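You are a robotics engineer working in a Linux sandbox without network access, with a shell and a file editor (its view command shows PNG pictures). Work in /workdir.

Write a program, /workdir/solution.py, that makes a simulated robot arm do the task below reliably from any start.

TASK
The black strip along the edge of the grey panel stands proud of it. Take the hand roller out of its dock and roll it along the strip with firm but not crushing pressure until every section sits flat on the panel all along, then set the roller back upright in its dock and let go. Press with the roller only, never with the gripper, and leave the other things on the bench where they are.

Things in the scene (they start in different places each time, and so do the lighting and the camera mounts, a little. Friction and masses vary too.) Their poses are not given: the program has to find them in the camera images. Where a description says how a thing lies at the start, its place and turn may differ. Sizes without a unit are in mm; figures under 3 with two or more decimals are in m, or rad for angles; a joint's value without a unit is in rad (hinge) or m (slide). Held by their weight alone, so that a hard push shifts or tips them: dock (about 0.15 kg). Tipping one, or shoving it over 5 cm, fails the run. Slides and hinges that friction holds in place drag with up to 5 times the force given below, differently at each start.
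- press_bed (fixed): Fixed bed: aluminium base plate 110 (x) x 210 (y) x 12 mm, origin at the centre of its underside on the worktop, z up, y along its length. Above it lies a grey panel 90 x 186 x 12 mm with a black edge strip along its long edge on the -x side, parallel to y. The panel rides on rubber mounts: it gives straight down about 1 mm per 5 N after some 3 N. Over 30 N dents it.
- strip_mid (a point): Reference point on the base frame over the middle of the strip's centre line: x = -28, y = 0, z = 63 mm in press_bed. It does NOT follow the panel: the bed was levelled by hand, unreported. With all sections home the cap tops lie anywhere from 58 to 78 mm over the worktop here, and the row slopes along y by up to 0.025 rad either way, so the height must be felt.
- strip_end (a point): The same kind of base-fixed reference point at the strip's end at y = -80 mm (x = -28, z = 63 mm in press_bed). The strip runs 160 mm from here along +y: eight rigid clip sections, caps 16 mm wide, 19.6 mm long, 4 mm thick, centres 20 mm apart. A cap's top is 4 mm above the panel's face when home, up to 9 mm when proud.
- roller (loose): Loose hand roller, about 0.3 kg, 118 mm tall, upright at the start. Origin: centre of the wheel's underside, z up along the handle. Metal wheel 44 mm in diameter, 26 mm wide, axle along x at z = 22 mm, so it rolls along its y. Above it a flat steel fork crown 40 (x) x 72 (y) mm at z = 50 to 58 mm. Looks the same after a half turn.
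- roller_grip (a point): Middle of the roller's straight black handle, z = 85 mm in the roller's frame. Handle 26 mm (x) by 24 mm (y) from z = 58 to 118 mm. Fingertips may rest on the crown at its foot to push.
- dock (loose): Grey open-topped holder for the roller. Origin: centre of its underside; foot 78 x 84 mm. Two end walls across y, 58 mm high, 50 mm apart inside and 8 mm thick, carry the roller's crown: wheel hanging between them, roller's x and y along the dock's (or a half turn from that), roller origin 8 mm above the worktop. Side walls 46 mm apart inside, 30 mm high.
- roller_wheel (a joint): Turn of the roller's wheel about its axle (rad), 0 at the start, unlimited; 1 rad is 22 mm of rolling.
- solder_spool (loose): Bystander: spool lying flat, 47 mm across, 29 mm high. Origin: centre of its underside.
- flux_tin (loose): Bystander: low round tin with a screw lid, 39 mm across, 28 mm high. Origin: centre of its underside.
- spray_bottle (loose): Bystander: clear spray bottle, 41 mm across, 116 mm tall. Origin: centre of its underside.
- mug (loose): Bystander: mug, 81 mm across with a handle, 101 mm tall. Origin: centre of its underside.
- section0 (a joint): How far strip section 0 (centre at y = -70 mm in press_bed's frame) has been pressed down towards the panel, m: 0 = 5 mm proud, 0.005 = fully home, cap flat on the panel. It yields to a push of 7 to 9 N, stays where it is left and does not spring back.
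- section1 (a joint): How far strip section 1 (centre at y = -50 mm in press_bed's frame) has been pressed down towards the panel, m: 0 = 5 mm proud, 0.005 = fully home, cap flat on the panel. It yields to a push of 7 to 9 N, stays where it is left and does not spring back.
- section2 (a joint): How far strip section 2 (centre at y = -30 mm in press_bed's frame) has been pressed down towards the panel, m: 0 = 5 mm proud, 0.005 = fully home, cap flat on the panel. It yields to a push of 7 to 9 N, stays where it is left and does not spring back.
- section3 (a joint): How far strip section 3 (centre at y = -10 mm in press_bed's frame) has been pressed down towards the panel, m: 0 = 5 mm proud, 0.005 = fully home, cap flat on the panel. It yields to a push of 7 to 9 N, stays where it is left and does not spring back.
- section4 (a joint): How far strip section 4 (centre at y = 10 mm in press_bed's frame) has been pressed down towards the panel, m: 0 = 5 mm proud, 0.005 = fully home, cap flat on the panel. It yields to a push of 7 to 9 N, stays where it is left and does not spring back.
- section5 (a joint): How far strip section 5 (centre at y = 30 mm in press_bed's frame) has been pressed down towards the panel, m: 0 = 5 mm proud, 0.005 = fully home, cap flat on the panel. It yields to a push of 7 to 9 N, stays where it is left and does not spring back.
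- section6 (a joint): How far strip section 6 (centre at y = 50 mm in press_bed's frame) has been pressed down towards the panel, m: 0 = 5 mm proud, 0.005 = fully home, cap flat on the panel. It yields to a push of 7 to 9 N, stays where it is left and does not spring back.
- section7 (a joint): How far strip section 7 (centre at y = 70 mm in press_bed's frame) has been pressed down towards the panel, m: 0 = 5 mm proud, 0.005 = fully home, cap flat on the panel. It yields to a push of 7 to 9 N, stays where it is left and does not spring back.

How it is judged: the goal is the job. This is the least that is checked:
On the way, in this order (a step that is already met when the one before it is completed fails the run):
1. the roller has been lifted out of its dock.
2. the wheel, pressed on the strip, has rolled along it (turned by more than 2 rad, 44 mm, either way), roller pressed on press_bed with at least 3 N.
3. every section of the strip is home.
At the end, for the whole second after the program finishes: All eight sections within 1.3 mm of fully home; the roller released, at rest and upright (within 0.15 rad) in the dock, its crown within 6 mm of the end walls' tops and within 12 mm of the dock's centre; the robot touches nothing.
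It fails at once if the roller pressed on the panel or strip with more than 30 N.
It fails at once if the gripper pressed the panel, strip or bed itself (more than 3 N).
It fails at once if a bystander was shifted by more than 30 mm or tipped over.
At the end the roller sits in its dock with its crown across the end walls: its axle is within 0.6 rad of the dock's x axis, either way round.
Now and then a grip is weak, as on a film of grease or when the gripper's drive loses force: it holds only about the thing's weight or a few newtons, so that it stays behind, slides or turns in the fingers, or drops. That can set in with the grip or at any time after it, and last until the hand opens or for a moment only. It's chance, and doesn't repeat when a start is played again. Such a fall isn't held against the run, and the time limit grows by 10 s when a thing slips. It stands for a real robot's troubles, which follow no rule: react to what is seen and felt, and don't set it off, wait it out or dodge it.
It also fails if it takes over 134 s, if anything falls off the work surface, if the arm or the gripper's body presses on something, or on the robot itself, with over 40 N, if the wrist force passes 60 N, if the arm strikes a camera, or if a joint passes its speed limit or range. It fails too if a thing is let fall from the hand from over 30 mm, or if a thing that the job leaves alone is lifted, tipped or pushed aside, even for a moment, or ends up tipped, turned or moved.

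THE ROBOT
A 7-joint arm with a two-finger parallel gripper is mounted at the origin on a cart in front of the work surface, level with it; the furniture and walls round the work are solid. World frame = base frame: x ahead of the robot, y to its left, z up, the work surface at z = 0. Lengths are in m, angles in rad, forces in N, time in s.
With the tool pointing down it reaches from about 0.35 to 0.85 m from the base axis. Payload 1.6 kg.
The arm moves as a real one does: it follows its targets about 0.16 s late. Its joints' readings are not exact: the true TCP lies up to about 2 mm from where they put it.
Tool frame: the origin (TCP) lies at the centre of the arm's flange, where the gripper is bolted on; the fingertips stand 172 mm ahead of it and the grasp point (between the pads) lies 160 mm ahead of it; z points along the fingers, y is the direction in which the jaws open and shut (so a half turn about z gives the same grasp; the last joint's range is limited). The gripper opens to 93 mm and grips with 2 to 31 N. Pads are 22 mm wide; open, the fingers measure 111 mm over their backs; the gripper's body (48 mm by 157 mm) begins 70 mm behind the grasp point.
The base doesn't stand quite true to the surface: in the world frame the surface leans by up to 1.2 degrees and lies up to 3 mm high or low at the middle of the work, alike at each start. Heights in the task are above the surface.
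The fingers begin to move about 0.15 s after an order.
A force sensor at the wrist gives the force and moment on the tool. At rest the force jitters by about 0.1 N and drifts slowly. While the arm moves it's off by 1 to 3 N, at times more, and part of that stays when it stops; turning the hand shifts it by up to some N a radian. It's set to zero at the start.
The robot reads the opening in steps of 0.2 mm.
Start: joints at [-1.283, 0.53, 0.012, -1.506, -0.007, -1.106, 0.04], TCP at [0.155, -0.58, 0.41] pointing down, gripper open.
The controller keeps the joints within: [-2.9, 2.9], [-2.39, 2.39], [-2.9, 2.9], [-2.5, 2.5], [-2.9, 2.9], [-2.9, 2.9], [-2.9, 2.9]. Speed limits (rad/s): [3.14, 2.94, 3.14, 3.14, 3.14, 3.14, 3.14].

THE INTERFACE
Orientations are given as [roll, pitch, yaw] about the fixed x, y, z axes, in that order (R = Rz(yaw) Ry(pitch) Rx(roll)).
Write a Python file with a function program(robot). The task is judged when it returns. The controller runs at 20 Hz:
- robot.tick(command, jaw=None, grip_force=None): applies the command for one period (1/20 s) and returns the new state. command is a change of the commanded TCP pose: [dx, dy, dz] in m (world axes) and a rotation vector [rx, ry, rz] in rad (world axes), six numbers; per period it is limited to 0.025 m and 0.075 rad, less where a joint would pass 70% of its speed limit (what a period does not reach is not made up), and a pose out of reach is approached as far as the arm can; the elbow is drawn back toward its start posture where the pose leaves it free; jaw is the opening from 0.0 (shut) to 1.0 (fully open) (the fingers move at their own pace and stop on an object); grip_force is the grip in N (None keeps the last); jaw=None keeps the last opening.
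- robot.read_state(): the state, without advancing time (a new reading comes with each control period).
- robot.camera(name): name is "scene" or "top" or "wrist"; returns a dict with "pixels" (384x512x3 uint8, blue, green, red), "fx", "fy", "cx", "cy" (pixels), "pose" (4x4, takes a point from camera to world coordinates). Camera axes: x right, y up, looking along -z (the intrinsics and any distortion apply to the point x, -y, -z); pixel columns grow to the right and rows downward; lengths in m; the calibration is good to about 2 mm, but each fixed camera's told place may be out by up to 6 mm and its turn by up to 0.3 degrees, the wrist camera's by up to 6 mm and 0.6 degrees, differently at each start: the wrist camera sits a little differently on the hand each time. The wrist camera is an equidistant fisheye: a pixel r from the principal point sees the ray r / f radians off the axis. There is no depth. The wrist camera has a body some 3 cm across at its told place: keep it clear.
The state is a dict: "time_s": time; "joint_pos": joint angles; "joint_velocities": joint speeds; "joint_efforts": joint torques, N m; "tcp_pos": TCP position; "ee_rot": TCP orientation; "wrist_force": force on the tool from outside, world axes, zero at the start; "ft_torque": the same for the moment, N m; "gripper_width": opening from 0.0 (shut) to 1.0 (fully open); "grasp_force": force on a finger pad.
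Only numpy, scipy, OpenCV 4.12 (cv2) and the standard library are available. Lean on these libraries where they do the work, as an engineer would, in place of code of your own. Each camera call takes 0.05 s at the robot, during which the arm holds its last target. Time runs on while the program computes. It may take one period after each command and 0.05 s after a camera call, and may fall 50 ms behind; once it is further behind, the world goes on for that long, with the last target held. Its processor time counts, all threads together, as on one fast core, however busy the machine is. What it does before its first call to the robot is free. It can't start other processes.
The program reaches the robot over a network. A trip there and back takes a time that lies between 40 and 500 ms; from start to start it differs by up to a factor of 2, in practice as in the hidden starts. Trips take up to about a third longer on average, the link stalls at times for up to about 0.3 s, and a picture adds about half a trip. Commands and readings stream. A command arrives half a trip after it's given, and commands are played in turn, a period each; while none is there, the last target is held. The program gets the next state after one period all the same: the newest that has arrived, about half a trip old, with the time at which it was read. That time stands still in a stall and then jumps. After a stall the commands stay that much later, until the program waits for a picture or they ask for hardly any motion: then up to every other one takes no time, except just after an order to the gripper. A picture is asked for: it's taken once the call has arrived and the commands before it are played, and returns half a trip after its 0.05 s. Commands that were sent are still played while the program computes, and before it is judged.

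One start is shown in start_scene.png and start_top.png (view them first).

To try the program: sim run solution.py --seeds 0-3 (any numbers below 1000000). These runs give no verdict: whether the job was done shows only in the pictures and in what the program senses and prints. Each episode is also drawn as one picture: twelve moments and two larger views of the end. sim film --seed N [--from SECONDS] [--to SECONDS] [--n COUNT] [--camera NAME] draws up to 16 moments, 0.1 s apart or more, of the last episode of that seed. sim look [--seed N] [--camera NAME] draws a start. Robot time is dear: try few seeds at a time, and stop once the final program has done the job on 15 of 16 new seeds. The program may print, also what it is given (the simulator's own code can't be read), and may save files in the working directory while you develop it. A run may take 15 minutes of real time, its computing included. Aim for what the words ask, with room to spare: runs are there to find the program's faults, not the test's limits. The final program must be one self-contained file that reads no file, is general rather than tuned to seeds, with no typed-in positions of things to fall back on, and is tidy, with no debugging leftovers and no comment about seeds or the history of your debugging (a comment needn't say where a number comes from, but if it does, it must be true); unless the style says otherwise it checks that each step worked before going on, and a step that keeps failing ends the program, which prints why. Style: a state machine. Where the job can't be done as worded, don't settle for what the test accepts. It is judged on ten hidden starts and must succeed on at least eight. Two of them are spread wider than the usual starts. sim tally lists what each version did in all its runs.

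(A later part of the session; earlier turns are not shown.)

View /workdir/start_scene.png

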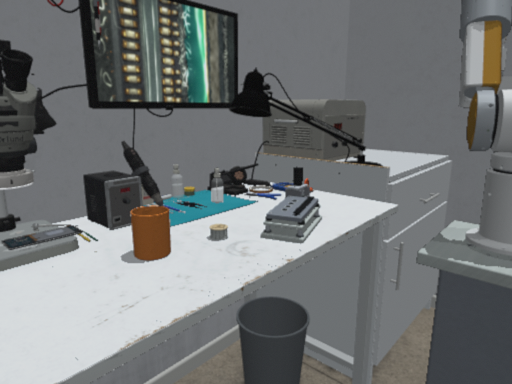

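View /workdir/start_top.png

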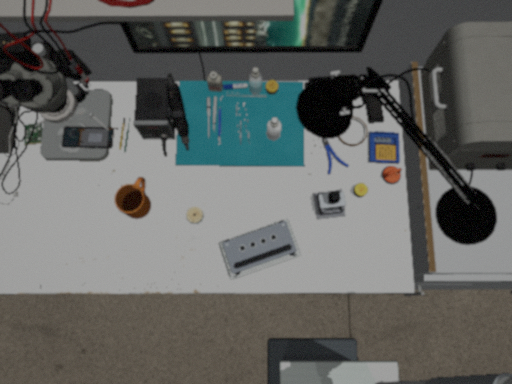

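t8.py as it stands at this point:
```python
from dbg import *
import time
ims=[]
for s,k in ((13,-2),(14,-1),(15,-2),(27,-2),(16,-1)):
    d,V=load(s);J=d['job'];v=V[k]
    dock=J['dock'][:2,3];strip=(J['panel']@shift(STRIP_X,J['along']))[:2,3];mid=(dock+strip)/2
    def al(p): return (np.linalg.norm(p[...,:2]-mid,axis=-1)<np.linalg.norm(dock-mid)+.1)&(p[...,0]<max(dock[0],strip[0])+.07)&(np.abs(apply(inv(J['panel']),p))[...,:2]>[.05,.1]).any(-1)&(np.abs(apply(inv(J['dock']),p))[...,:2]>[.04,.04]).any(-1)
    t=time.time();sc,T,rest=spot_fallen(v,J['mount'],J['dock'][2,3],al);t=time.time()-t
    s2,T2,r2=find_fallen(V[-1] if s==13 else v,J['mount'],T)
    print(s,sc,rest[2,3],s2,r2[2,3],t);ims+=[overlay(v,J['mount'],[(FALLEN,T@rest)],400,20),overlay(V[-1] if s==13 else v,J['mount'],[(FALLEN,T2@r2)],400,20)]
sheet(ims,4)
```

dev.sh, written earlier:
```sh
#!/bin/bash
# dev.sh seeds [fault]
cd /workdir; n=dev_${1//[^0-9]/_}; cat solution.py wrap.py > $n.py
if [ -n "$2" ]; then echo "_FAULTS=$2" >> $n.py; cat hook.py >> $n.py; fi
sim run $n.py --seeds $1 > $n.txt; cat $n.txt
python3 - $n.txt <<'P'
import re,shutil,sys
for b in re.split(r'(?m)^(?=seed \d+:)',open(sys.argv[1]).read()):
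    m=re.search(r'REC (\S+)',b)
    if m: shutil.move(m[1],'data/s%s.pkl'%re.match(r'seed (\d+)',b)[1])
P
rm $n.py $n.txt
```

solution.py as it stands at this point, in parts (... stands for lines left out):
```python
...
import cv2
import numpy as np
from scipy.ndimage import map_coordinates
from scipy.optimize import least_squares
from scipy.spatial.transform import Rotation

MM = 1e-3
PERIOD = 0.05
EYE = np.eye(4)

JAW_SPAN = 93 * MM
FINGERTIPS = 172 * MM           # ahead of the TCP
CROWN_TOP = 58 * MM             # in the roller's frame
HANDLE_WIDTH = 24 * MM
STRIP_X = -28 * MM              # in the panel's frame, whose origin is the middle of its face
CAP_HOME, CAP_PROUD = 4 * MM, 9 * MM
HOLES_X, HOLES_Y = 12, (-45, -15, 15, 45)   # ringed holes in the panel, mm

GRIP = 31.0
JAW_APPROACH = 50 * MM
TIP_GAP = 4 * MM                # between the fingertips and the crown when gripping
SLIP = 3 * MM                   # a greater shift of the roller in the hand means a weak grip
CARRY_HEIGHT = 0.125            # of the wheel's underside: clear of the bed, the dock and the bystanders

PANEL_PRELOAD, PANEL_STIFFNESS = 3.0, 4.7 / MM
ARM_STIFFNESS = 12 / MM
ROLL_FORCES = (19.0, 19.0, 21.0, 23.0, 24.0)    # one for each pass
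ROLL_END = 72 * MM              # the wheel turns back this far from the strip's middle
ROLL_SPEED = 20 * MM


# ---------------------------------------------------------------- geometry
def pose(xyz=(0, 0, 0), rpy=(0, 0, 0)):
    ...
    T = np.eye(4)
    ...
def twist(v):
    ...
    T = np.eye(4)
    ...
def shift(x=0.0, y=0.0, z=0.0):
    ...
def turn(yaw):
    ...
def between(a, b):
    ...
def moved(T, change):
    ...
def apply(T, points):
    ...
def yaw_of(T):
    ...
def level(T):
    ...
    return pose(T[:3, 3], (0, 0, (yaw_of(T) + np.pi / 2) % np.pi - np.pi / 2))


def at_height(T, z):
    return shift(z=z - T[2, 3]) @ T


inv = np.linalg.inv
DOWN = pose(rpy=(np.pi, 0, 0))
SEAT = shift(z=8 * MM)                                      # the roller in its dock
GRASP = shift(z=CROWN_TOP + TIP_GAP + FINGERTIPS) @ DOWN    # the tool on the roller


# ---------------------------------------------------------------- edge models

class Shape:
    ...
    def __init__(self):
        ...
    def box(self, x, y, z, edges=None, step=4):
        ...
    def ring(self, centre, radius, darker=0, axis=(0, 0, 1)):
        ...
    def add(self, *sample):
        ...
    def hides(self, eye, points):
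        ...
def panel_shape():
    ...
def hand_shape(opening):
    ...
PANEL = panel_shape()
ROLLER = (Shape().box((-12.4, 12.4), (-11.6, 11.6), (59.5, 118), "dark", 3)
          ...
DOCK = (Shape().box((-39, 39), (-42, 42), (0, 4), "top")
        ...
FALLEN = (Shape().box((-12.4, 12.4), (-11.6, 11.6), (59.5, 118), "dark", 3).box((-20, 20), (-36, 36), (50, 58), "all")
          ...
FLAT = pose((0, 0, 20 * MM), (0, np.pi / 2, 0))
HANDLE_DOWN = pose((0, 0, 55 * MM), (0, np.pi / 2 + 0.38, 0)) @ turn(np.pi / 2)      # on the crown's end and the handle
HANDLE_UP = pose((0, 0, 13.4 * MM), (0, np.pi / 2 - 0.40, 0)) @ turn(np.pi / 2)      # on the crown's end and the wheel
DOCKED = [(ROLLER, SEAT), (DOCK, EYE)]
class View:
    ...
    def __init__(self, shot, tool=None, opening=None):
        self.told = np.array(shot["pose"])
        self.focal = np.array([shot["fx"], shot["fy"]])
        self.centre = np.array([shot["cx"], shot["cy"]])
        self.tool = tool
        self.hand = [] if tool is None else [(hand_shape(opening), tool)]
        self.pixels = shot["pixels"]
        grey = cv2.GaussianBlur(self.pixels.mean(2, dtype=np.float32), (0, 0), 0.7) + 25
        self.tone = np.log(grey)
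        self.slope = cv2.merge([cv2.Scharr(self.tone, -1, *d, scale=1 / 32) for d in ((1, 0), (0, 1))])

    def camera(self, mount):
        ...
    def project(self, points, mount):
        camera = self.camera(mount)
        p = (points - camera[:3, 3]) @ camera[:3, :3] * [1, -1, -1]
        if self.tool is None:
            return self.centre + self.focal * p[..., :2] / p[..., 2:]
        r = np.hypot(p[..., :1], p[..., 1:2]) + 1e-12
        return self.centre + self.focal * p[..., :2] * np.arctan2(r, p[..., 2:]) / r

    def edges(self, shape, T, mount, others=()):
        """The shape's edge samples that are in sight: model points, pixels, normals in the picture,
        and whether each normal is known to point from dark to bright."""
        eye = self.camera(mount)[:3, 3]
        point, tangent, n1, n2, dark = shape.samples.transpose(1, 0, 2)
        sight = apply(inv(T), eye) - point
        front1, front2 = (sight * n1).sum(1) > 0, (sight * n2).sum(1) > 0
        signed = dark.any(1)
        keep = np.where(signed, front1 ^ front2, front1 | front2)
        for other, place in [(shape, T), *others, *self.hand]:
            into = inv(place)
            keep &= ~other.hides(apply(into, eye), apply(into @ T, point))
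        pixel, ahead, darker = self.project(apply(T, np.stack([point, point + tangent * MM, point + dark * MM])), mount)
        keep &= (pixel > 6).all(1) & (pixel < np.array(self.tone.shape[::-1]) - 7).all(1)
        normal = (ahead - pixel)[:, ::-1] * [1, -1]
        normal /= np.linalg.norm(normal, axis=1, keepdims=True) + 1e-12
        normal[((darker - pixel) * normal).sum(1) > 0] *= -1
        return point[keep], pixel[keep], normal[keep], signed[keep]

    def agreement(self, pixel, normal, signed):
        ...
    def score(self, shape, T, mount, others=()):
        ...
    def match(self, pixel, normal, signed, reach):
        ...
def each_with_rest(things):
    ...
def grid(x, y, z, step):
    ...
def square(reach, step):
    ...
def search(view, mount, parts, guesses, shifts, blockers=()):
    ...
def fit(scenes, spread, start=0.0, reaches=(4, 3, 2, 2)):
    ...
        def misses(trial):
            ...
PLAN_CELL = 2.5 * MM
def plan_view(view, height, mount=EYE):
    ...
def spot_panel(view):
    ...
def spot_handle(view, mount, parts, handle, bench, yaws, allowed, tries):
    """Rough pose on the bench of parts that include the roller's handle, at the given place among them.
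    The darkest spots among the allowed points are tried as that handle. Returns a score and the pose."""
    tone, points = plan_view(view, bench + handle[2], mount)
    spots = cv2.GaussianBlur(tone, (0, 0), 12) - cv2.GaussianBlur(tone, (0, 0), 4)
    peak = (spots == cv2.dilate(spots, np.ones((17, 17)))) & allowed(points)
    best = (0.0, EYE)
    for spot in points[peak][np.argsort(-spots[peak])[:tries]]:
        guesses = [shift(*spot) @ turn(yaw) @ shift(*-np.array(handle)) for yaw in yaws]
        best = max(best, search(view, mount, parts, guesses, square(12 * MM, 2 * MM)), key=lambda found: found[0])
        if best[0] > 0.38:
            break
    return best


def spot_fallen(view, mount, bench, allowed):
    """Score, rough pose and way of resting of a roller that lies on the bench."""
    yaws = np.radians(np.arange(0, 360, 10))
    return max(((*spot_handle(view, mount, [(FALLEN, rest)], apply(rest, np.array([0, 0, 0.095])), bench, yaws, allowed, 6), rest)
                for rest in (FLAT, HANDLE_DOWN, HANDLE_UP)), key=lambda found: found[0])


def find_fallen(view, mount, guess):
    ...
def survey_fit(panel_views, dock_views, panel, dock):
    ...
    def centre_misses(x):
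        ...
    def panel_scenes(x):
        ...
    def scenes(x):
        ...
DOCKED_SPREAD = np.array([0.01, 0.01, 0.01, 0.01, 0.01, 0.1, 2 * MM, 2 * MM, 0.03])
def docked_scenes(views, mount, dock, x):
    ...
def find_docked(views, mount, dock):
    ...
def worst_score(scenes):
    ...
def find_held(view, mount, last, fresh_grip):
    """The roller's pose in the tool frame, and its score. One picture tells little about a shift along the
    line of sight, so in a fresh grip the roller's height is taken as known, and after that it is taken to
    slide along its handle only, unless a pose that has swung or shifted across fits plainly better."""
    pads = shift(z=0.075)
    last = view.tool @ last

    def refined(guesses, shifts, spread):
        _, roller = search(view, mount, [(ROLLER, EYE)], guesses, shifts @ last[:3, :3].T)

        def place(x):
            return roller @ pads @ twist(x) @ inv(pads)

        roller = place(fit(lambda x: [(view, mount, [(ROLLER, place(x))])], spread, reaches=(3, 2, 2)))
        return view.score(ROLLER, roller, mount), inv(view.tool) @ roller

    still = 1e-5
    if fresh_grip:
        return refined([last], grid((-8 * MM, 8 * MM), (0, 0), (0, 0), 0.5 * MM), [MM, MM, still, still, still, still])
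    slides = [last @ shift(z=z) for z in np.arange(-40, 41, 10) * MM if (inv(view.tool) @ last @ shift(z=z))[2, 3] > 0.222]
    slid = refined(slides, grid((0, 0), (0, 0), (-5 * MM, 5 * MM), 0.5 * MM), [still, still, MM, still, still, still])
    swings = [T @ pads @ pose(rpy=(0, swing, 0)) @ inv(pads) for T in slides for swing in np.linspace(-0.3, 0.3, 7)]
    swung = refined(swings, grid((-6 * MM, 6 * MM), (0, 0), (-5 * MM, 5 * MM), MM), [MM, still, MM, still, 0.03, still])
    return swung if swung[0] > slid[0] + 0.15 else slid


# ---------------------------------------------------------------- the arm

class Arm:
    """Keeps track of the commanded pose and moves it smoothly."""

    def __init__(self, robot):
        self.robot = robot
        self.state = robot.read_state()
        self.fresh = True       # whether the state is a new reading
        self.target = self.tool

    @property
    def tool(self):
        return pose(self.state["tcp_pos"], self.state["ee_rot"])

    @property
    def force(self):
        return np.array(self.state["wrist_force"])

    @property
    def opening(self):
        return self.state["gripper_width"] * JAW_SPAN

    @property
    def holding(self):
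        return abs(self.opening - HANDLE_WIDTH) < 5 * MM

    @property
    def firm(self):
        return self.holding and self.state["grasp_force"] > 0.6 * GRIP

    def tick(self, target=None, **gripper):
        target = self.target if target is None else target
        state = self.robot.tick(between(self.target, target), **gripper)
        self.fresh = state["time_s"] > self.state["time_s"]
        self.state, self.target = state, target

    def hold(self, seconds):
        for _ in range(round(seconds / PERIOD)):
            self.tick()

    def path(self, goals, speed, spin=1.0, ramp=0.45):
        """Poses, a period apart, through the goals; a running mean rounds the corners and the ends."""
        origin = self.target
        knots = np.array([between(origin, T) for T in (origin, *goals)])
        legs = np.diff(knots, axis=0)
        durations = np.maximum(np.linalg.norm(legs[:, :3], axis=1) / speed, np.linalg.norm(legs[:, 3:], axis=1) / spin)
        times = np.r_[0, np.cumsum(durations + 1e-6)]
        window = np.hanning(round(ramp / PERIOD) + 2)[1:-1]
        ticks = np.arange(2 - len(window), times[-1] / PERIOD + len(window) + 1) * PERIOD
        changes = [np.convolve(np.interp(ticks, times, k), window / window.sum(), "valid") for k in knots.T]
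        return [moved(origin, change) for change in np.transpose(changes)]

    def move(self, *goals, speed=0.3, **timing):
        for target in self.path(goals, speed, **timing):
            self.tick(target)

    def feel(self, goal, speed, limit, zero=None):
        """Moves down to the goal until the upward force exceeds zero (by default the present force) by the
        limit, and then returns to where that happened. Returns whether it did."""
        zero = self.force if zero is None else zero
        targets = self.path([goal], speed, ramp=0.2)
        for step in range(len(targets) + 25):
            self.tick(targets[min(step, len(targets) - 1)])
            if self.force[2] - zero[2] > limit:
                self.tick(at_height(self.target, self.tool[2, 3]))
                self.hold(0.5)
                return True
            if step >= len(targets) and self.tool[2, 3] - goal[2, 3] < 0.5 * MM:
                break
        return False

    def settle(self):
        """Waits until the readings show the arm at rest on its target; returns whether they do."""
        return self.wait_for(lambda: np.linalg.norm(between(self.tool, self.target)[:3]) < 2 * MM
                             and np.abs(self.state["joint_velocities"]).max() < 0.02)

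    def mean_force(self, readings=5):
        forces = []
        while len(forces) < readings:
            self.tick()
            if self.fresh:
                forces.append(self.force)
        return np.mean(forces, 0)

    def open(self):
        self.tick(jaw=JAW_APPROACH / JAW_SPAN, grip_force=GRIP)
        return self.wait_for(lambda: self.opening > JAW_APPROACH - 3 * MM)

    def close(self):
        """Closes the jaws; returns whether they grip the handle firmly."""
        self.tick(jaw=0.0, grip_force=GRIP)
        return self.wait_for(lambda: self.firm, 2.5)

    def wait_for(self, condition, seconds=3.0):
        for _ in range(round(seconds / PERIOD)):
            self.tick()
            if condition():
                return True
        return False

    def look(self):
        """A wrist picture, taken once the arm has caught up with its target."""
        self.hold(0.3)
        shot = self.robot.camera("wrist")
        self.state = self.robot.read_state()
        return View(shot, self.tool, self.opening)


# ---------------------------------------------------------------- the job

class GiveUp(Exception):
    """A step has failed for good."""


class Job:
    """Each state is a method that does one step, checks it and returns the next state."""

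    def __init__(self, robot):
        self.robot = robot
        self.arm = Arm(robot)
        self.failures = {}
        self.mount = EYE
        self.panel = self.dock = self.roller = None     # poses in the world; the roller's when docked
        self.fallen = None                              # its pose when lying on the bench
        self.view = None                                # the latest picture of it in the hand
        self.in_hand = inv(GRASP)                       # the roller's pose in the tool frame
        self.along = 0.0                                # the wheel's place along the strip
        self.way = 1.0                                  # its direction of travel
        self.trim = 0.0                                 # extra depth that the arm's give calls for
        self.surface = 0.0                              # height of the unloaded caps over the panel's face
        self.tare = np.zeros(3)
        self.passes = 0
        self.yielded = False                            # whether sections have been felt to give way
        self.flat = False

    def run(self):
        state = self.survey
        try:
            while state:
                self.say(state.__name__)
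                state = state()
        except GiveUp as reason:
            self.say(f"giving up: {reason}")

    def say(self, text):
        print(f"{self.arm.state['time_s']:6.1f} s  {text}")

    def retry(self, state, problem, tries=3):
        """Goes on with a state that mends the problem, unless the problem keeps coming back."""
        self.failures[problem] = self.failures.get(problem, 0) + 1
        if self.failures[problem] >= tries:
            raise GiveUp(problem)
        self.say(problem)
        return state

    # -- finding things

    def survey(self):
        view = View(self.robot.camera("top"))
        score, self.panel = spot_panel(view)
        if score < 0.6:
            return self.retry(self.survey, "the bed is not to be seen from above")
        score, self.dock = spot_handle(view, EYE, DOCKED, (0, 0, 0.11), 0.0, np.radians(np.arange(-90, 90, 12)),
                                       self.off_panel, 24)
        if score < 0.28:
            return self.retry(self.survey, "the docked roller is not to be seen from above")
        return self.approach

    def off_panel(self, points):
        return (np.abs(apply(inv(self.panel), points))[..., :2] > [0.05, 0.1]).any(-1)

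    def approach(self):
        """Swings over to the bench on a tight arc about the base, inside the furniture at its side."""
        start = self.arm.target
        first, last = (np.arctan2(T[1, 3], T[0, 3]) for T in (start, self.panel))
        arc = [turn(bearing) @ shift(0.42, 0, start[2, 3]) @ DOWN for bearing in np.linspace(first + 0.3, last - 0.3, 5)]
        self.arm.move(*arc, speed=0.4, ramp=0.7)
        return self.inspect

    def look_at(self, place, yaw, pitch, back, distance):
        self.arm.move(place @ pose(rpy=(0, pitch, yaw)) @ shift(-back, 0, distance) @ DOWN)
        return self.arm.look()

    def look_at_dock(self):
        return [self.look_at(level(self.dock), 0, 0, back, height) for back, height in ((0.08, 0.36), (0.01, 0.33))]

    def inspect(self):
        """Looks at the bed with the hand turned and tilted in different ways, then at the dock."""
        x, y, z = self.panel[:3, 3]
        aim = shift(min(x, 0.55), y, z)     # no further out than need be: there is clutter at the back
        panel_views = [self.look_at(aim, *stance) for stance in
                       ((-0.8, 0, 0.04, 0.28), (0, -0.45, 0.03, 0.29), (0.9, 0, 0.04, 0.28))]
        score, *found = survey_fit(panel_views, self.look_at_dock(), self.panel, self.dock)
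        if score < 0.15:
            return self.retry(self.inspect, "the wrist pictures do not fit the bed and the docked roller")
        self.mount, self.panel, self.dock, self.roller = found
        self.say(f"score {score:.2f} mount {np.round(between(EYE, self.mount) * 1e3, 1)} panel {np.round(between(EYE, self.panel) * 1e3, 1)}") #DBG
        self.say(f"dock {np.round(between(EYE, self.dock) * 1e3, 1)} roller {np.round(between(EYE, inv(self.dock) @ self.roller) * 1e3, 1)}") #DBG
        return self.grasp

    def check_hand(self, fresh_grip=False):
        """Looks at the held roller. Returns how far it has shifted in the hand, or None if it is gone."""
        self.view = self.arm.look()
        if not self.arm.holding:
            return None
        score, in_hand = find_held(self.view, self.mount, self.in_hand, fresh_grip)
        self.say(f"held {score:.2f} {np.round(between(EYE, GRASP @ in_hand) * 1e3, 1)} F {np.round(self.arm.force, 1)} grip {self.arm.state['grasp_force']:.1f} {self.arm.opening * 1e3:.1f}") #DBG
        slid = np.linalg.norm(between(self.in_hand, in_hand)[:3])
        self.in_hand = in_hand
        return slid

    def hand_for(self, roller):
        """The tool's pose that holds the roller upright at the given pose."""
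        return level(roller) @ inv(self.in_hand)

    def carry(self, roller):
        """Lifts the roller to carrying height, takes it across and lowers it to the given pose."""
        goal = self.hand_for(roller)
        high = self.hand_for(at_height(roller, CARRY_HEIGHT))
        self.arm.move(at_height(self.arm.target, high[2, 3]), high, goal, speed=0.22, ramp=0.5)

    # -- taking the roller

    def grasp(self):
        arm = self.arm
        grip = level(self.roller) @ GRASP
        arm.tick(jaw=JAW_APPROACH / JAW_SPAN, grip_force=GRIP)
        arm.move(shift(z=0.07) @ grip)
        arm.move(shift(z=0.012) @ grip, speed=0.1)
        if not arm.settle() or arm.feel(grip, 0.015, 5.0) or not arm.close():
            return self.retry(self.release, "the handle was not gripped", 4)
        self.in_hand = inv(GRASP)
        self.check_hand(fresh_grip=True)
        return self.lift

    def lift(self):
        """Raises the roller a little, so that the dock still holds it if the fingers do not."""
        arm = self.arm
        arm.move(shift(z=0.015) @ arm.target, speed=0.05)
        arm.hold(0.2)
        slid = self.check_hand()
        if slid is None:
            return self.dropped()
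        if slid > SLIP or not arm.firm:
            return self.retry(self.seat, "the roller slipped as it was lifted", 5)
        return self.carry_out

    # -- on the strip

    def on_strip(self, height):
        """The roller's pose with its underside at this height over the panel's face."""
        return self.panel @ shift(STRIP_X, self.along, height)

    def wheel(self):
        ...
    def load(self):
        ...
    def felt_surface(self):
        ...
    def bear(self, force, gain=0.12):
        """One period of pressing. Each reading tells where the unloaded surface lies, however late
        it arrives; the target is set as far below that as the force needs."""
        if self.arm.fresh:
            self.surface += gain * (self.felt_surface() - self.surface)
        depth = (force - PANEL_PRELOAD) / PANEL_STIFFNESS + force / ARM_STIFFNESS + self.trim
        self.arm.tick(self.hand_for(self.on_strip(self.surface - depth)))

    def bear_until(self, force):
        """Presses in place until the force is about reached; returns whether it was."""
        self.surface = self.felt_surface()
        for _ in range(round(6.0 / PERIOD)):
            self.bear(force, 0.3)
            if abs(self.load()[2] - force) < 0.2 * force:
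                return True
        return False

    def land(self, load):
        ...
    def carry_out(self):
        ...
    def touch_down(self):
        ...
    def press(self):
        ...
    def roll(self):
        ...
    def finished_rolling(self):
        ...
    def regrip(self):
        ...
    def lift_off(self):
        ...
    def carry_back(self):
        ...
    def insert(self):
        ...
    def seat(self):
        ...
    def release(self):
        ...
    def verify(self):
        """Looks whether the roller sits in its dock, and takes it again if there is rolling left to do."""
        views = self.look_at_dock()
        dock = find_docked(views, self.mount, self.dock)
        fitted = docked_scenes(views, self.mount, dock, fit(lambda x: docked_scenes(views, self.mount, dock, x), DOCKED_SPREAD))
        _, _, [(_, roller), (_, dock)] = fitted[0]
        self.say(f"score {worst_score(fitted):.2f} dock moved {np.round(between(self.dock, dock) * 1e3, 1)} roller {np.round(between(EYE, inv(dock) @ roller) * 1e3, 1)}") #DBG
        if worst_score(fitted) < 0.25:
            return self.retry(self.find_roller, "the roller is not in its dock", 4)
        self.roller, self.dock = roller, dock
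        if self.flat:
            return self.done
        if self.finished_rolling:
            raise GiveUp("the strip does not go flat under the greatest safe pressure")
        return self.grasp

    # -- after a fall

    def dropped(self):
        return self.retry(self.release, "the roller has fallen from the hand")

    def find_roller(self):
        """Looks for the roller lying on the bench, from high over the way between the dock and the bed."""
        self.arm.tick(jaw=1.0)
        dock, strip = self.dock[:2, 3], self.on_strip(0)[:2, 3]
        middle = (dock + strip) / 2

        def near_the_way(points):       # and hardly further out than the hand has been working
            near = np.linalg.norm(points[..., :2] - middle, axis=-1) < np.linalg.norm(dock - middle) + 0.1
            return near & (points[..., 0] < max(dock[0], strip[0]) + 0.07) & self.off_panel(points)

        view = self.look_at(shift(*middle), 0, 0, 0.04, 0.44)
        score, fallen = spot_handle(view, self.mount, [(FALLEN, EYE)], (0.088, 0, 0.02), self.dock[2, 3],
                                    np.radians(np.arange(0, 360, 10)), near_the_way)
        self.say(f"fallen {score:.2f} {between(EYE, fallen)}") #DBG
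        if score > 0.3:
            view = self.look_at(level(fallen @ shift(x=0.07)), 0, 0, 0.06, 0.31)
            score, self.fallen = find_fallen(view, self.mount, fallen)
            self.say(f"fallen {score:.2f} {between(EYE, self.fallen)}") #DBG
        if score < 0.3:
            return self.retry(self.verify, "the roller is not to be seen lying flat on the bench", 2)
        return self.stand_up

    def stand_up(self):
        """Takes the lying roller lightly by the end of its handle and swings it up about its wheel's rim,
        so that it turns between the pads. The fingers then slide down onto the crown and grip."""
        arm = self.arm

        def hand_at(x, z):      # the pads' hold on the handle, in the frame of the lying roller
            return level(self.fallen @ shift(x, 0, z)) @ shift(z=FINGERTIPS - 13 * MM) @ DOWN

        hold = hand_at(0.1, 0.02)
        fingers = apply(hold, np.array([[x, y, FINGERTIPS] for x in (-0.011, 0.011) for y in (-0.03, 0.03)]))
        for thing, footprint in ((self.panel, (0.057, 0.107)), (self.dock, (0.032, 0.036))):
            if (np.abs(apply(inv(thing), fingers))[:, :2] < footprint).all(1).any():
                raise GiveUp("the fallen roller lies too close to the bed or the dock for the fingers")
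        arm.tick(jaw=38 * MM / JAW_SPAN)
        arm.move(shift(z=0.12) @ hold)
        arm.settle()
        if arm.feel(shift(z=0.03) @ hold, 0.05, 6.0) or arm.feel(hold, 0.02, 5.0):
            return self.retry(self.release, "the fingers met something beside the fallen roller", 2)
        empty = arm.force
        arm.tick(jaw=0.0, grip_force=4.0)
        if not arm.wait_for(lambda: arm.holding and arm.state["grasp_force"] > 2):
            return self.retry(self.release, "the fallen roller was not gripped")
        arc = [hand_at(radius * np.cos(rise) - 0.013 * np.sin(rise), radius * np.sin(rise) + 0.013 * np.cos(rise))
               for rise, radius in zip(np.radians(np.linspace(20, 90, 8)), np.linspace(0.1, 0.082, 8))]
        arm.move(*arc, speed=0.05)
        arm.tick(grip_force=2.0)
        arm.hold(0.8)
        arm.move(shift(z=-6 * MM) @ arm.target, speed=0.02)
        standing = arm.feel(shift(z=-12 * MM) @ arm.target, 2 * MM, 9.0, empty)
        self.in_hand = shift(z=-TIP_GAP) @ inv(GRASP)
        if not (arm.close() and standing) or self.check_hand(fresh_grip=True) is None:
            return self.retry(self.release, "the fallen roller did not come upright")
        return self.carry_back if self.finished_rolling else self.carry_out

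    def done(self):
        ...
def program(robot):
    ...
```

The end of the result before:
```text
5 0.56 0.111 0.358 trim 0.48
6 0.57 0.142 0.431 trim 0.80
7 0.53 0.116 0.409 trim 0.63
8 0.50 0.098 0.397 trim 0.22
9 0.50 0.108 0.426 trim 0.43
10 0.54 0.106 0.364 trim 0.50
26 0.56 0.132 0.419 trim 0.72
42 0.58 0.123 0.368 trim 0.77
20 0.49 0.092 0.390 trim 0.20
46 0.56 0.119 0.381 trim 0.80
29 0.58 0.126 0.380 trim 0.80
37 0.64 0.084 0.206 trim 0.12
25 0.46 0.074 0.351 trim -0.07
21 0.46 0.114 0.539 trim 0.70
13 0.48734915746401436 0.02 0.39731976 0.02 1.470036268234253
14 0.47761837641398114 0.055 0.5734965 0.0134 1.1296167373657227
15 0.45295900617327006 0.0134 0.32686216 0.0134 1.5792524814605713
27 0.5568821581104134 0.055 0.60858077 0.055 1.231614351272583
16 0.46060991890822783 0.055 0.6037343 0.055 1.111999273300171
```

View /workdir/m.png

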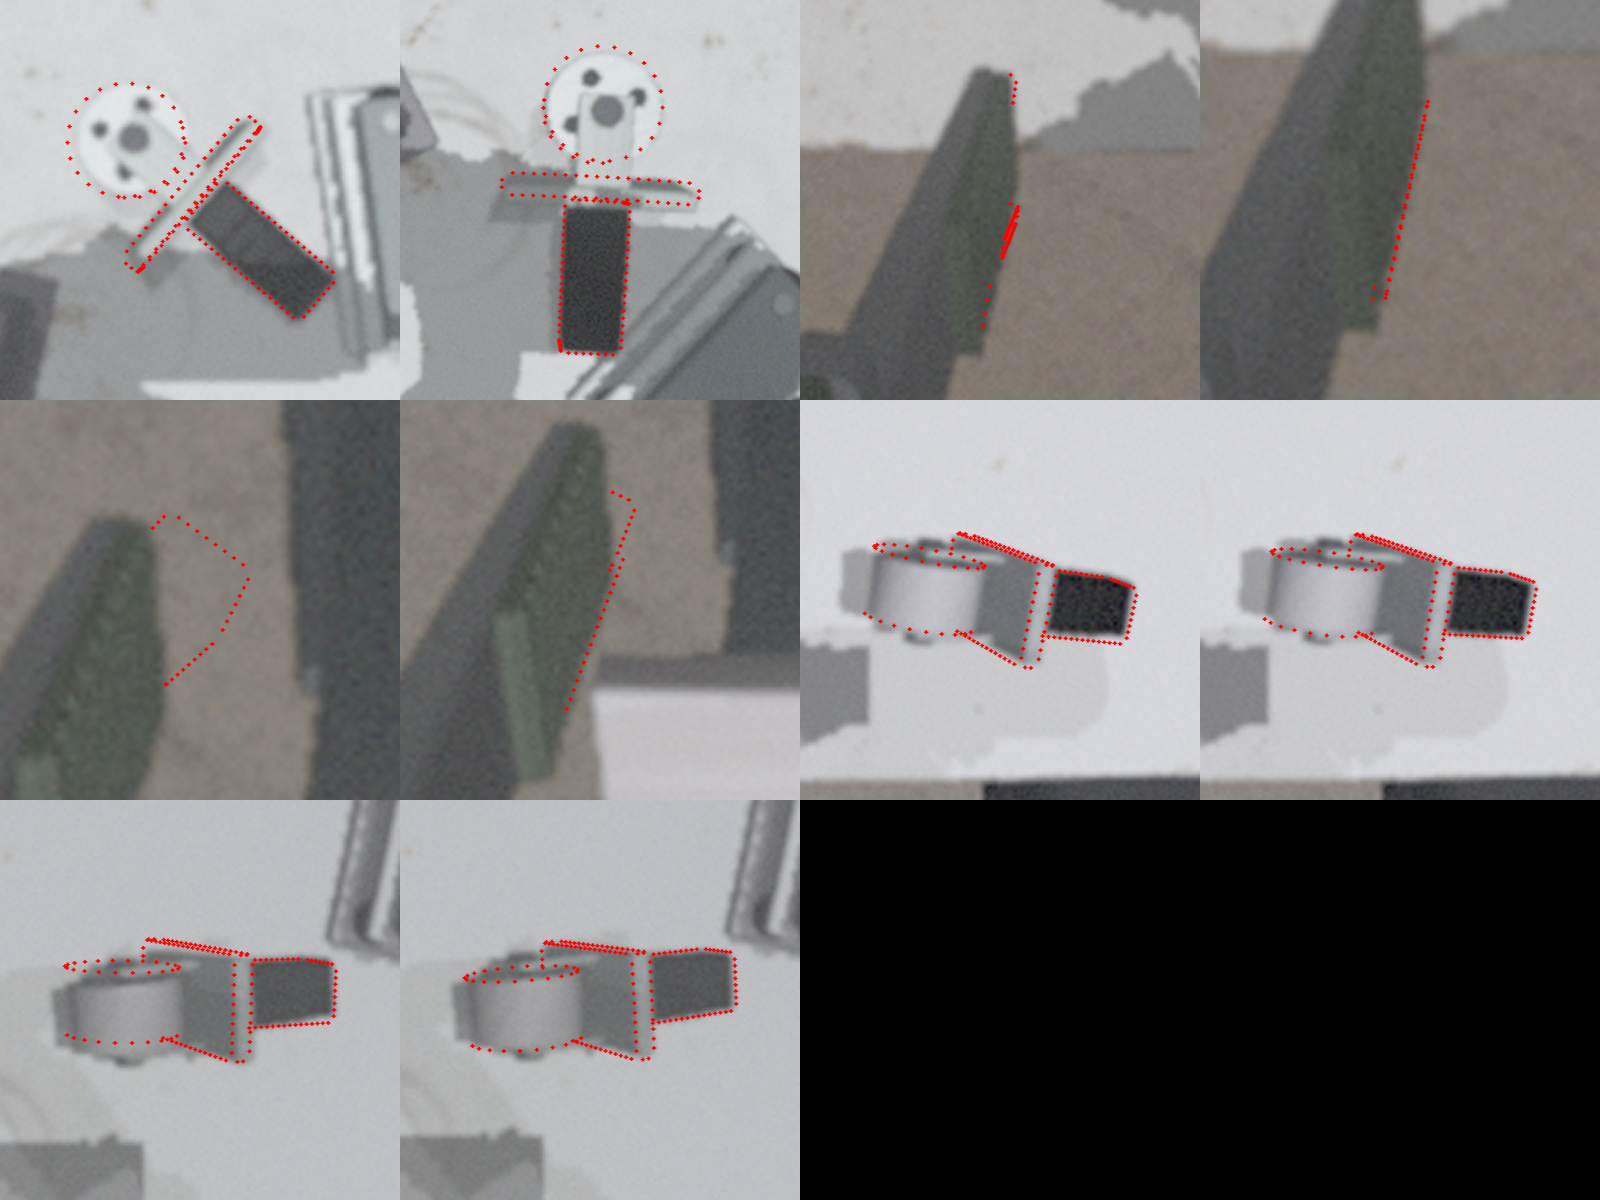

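```bash
cd /workdir; python3 - <<'E'
s=open('solution.py').read()
def rep(a,b,new):
    global s
    i=s.index(a);j=s.index(b,i);s=s[:i]+new+s[j:]
def sub(a,b):
    global s
    assert a in s,a
    s=s.replace(a,b)
sub("ARM_STIFFNESS = 12 / MM","ARM_GIVE = 0.39 * MM            # per newton and square metre of reach")
sub('''        depth = (force - PANEL_PRELOAD) / PANEL_STIFFNESS + force / ARM_STIFFNESS + self.trim
''','''        give = ARM_GIVE * force * np.sum(self.arm.target[:2, 3] ** 2)
        depth = (force - PANEL_PRELOAD) / PANEL_STIFFNESS + give + self.trim
''')
sub("abs(self.load()[2] - force) < 0.2 * force","abs(self.load()[2] - force) < 0.25 * force")
sub('''    def edges(self, shape''','''    def sees(self, points, mount):
        """Which points lie within the picture and are not behind the hand."""
        pixel = self.project(points, mount)
        seen = (pixel > 6).all(1) & (pixel < np.array(self.tone.shape[::-1]) - 7).all(1)
        if self.tool is not None:
            into = inv(self.tool)
            seen &= ~self.hand.hides(apply(into, self.camera(mount)[:3, 3]), apply(into, points))
        return seen

    def edges(self, shape''')
sub("self.hand = [] if tool is None else [(hand_shape(opening), tool)]","self.hand = None if tool is None else hand_shape(opening)")
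sub('''        keep = np.where(signed, front1 ^ front2, front1 | front2)
''','''        keep = np.where(signed, front1 ^ front2, front1 | front2) & self.sees(apply(T, point), mount)
''')
sub("*others, *self.hand]","*others]")
sub("        keep &= (pixel > 6).all(1) & (pixel < np.array(self.tone.shape[::-1]) - 7).all(1)\n","")
rep("    peak = (spots ==","        guesses = [shift(*spot)",'''    peak = spots == cv2.dilate(spots, np.ones((17, 17)))
    places = points[peak][np.argsort(-spots[peak])]
    around = [view.sees(places + offset, mount) for offset in square(0.03, 0.03)]
    best = (0.0, EYE)
    for spot in places[allowed(places) & np.all(around, 0)][:tries]:
''')
sub('''        score, self.dock = spot_handle(view, EYE, DOCKED, (0, 0, 0.11), 0.0, np.radians(np.arange(-90, 90, 12)),
                                       self.off_panel, 24)''','''        score, self.dock = spot_dock(view, lambda points: clearance(points, self.panel, BED_FOOTPRINT) > 0)''')
rep("    def off_panel","    def approach","")
sub("def spot_fallen(",'''def spot_dock(view, allowed):
    """Score and rough pose of the dock with the roller in it."""
    return spot_handle(view, EYE, DOCKED, (0, 0, 0.11), 0.0, np.radians(np.arange(-90, 90, 12)), allowed, 24)


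def spot_fallen(''')
sub('''inv = np.linalg.inv
''','''def clearance(points, T, footprint):
    """How far each point lies outside a level rectangle of the given half sizes."""
    return (np.abs(apply(inv(T), points))[:, :2] - footprint).max(1)


''')
sub("EYE = np.eye(4)\n","EYE = np.eye(4)\ninv = np.linalg.inv\n")
sub("HOLES_X, HOLES_Y =","BED_FOOTPRINT, DOCK_FOOTPRINT = (55 * MM, 105 * MM), (32 * MM, 35 * MM)     # half sizes; the dock's above its foot\nHOLES_X, HOLES_Y =")
rep("    def grasp(","    # -- on the strip",'''    def reach(self):
        """Lowers the open fingers to either side of the docked roller's handle."""
        arm = self.arm
        grip = level(self.roller) @ GRASP
        arm.tick(jaw=JAW_APPROACH / JAW_SPAN, grip_force=GRIP)
        arm.move(at_height(grip, arm.target[2, 3]), speed=0.1)
        arm.move(shift(z=0.012) @ grip, speed=0.1)
        if not arm.settle() or arm.feel(grip, 0.015, 5.0):
            return self.retry(self.release, "the fingers did not get down beside the handle")
        return self.grip

    def grip(self):
        arm = self.arm
        arm.close()
        self.in_hand = inv(GRASP)
        if self.check_hand(fresh_grip=True) is None:
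            return self.retry(self.release, "the handle is not between the fingers")
        if not arm.firm:
            arm.open()
            return self.retry(self.grip, "the grip is weak", 8)
        return self.lift

    def lift(self):
        """Raises the roller a little, so that the dock still holds it if the fingers do not."""
        arm = self.arm
        arm.move(shift(z=0.015) @ arm.target, speed=0.05)
        arm.hold(0.2)
        slid = self.check_hand()
        if slid is None:
            return self.dropped()
        if slid > SLIP or not arm.firm:
            arm.move(self.hand_for(shift(z=1.5 * MM) @ self.roller), speed=0.03)
            arm.open()
            return self.retry(self.reach, "the roller slipped as it was lifted", 5)
        return self.carry_out

''')
s=s.replace("return self.grasp\n","return self.reach\n")
rep("    def find_roller(","        arm.tick(jaw=38",'''    def room(self, points):
        """How far each point lies from the bed and the dock."""
        return np.minimum(clearance(points, self.panel, BED_FOOTPRINT), clearance(points, self.dock, DOCK_FOOTPRINT))

    def find_roller(self):
        """Looks for the roller lying on the bench, from high over the way between the dock and the bed."""
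        dock, strip = self.dock[:2, 3], self.on_strip(0)[:2, 3]
        middle = (dock + strip) / 2

        def allowed(points):        # near that way, and hardly further out than the hand has been working
            near = np.linalg.norm(points[:, :2] - middle, axis=1) < np.linalg.norm(dock - middle) + 0.1
            return near & (points[:, 0] < max(dock[0], strip[0]) + 0.07) & (self.room(points) > 5 * MM)

        self.arm.tick(jaw=1.0)
        view = self.look_at(shift(*middle), 0, 0, 0.04, 0.44)
        score, place, _ = spot_fallen(view, self.mount, self.dock[2, 3], allowed)
        self.say(f"fallen {score:.2f} {np.round(between(EYE, place), 3)}") #DBG
        if score > 0.3:
            view = self.look_at(shift(*(place @ shift(x=0.07))[:3, 3]), 0, 0, 0.07, 0.33)
            score, self.fallen, self.rest = find_fallen(view, self.mount, place)
            self.say(f"fallen {score:.2f} {np.round(between(EYE, self.fallen), 3)} {self.rest[2, 3]}") #DBG
        if score < 0.3:
            return self.retry(self.verify, "the roller is not to be seen on the bench", 2)
        return self.stand_up if self.rest is FLAT else self.tip_over

    def tip_over(self):
        """Pushes a roller that rests on its crown's end over onto a flat side, where there is most room."""
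        arm = self.arm
        crown = self.fallen @ shift(*apply(self.rest, np.array([0, 0.021, 0.054])))

        def merit(side):
            lying = apply(self.fallen, np.array([[x, side * y, 0] for x in (0, 0.11) for y in (0.025, 0.09)]))
            return min(self.room(lying).min(), 0.01) + 0.01 * lying[:, 0].mean()     # else away from the bench's edge

        side = max((-1, 1), key=merit)
        start, end = (level(crown @ shift(y=side * y)) @ shift(z=FINGERTIPS) @ DOWN for y in (-0.042, 0.018))
        arm.tick(jaw=0.0)
        arm.move(shift(z=0.07) @ start)
        arm.settle()
        if not arm.feel(start, 0.05, 5.0):
            arm.move(end, speed=0.04)
        arm.move(shift(z=0.1) @ arm.target)
        return self.retry(self.find_roller, "the roller lay on its crown's end and has been pushed over", 4)

    def stand_up(self):
        """Takes the lying roller lightly by the end of its handle and swings it up about its wheel's rim,
        so that it turns between the pads. The fingers then slide down onto the crown and grip."""
        arm = self.arm

        def hand_at(x, z):      # puts the pads' hold on the handle at this place beside the lying roller
            return level(self.fallen @ shift(x, 0, z)) @ shift(z=FINGERTIPS - 13 * MM) @ DOWN

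        fingers = np.array([[x, y, FINGERTIPS] for x in (-0.011, 0.011) for y in (-0.028, 0.028)])
        lengths = [x for x in (0.1, 0.094, 0.088, 0.082) if self.room(apply(hand_at(x, 0.02), fingers)).min() > 2 * MM]
        if not lengths:
            raise GiveUp("the fallen roller lies too close to the bed or the dock for the fingers")
        hold = hand_at(lengths[0], 0.02)
''')
sub("arm.tick(jaw=38 * MM","arm.tick(jaw=36 * MM")
sub("np.linspace(0.1, 0.082, 8)","np.linspace(lengths[0], 0.079, 8)")
sub("arm.move(shift(z=-6 * MM) @ arm.target, speed=0.02)","arm.move(shift(z=-3 * MM) @ arm.target, speed=0.02)")
sub("        self.fallen = None                              # its pose when lying on the bench\n","        self.fallen = self.rest = None                  # its place on the bench after a fall, and how it lies\n")
open('solution.py','w').write(s)
E
python3 t8.py
./dev.sh 27 "[('carry_out',22,'drop')]" > o1.txt &
./dev.sh 16 "[('carry_out',18,'drop')]" > o2.txt & wait; cat o[12].txt
```

```text
13 0.48734915746401436 0.02 0.39731976 0.02 1.26357102394104
14 0.3679769193971312 0.0134 0.5404426 0.0134 1.5510659217834473
15 0.36345435351860234 0.055 0.51624846 0.055 2.042313814163208
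27 0.5568821581104134 0.055 0.60858077 0.055 1.3975250720977783
16 0.46060991890822783 0.055 0.6037343 0.055 1.453143835067749
seed 27: ran (125.92 s, 2.99 s of it while the program computed)
  peaks (forces smoothed over 0.04 s; joint_speed as a share of its limit): {'wrist_N': 5.55, 'joint_speed': 0.62}
  printed:
       0.0 s  survey
       0.0 s  approach
       2.7 s  inspect
      14.1 s  score 0.55 mount [-3.6 -2.2  1.6  3.   5.1 -3.3] panel [465.4  38.9  50.7  12.8  10.2 -46.5]
      14.1 s  dock [ 464.8  499.     2.1    3.5    9.1 -242. ] roller [  0.   -0.6   8.    0.    0.  -11. ]
      14.1 s  reach
      17.9 s  grip
      19.4 s  held 0.57 [ 0.9  0.2 -0.   0.   0.   0. ] F [-1.2  0.4  2.8] grip 30.8 23.9
      19.4 s  lift
      21.2 s  held 0.59 [0.9 0.2 0.1 0.  0.  0. ] F [-0.3  0.9 -3.1] grip 30.7 23.9
      21.2 s  carry_out
       [fault on] drop
      24.2 s  touch_down
      25.0 s  the roller has fallen from the hand
      25.0 s  release
      26.9 s  verify
      31.1 s  score -0.09 dock moved [-0.  -0.1 -0.7 -3.1 -5.8  0.6] roller [ 1.   2.3  8.  -0.   0.  -3.4]
      31.1 s  the roller is not in its dock
      31.1 s  find_roller
      33.5 s  fallen 0.44 [ 0.403  0.35   0.002 -0.    -0.    -1.92 ]
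      36.0 s  fallen 0.45 [ 0.399  0.348  0.002 -0.    -0.    -1.882] 0.02
      36.0 s  stand_up
      58.1 s  the fallen roller did not come upright
      58.1 s  release
      59.9 s  verify
      64.3 s  score -0.04 dock moved [ -0.1   0.1  -3.6  -5.  -10.1   5.5] roller [ 1.3  3.2  8.   0.  -0.   4.2]
      64.3 s  the roller is not in its dock
      64.3 s  find_roller
      66.6 s  fallen 0.51 [ 0.427  0.442  0.002 -0.    -0.    -1.92 ]
      69.0 s  fallen 0.46 [ 0.428  0.439  0.002 -0.    -0.    -1.933] 0.02
      69.0 s  stand_up
      91.1 s  the fallen roller did not come upright
      91.1 s  release
      93.0 s  verify
      97.5 s  score -0.05 dock moved [-14.   10.7 -13.8  -8.2  -8.9   2.4] roller [-0.5  0.1  8.   0.   0.   3.3]
      97.5 s  the roller is not in its dock
      97.5 s  find_roller
      99.8 s  fallen 0.44 [ 0.454  0.522  0.002 -0.    -0.    -1.92 ]
     102.5 s  fallen 0.48 [ 0.454  0.518  0.002 -0.    -0.    -1.974] 0.02
     102.5 s  stand_up
     124.3 s  giving up: the fallen roller did not come upright
    REC /workdir/data/r388458698982.pkl
seed 27 drawn, picture: /workdir/pics/film_33_27.png
1 run
seed 16: ran (91.97 s, 4.65 s of it while the program computed)
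  peaks (forces smoothed over 0.04 s; joint_speed as a share of its limit): {'wrist_N': 4.09, 'joint_speed': 0.46}
  printed:
       0.0 s  survey
       0.0 s  approach
       3.1 s  inspect
      15.0 s  score 0.49 mount [ 1.   3.  -1.   5.2  5.8 -6.2] panel [ 5.840e+02  1.192e+02  6.230e+01 -4.000e-01  1.020e+01 -2.014e+02]
      15.0 s  dock [5.063e+02 4.854e+02 1.300e+00 3.000e-01 4.800e+00 2.824e+02] roller [-0.1  0.2  8.   0.  -0.  -2.1]
      15.0 s  reach
      19.1 s  grip
      20.9 s  held 0.48 [ 0.5  0.7 -0.   0.  -0.  -0. ] F [0.8 0.1 0.4] grip 30.8 23.9
      20.9 s  lift
      22.9 s  held 0.55 [ 0.5  0.7  0.2  0.  -0.  -0. ] F [ 0.5  0.8 -3.5] grip 30.8 23.9
      22.9 s  carry_out
       [fault on] drop
      25.5 s  touch_down
      26.5 s  the roller has fallen from the hand
      26.5 s  release
      28.5 s  verify
      32.9 s  score -0.04 dock moved [-3.8 13.3 -0.5 -5.5 -1.8 -2. ] roller [ 1.6 -1.9  8.   0.  -0.   2.6]
      32.9 s  the roller is not in its dock
      32.9 s  find_roller
      35.0 s  fallen 0.45 [ 5.330e-01  3.550e-01  1.000e-03 -0.000e+00 -0.000e+00 -1.745e+00]
      37.5 s  fallen 0.54 [ 5.290e-01  3.550e-01  1.000e-03 -0.000e+00 -0.000e+00 -1.675e+00] 0.055
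      37.5 s  tip_over
      47.7 s  the roller lay on its crown's end and has been pushed over
      47.7 s  find_roller
      50.8 s  fallen 0.43 [ 5.750e-01  3.520e-01  1.000e-03 -0.000e+00 -0.000e+00 -1.745e+00]
      53.4 s  fallen 0.48 [ 5.710e-01  3.510e-01  1.000e-03 -0.000e+00 -0.000e+00 -1.673e+00] 0.055
      53.4 s  tip_over
      63.5 s  the roller lay on its crown's end and has been pushed over
      63.5 s  find_roller
      66.7 s  fallen 0.43 [ 6.180e-01  3.480e-01  1.000e-03 -0.000e+00 -0.000e+00 -1.745e+00]
      69.2 s  fallen 0.54 [ 6.130e-01  3.470e-01  1.000e-03 -0.000e+00 -0.000e+00 -1.668e+00] 0.055
      69.2 s  tip_over
      79.4 s  the roller lay on its crown's end and has been pushed over
      79.4 s  find_roller
      82.5 s  fallen 0.22 [6.64e-01 2.45e-01 1.00e-03 0.00e+00 0.00e+00 1.92e+00]
      82.5 s  the roller is not to be seen on the bench
      82.5 s  verify
      87.2 s  score -0.16 dock moved [-0.5  1.4  2.   4.7  0.7 -2.1] roller [-0.3  1.4  8.  -0.   0.   1.5]
      87.2 s  the roller is not in its dock
      87.2 s  find_roller
      89.5 s  fallen 0.22 [0.523 0.557 0.001 0.    0.    0.   ]
      89.5 s  giving up: the roller is not to be seen on the bench
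    REC /workdir/data/r291951993844.pkl
seed 16 drawn, picture: /workdir/pics/film_32_16.png
1 run
```

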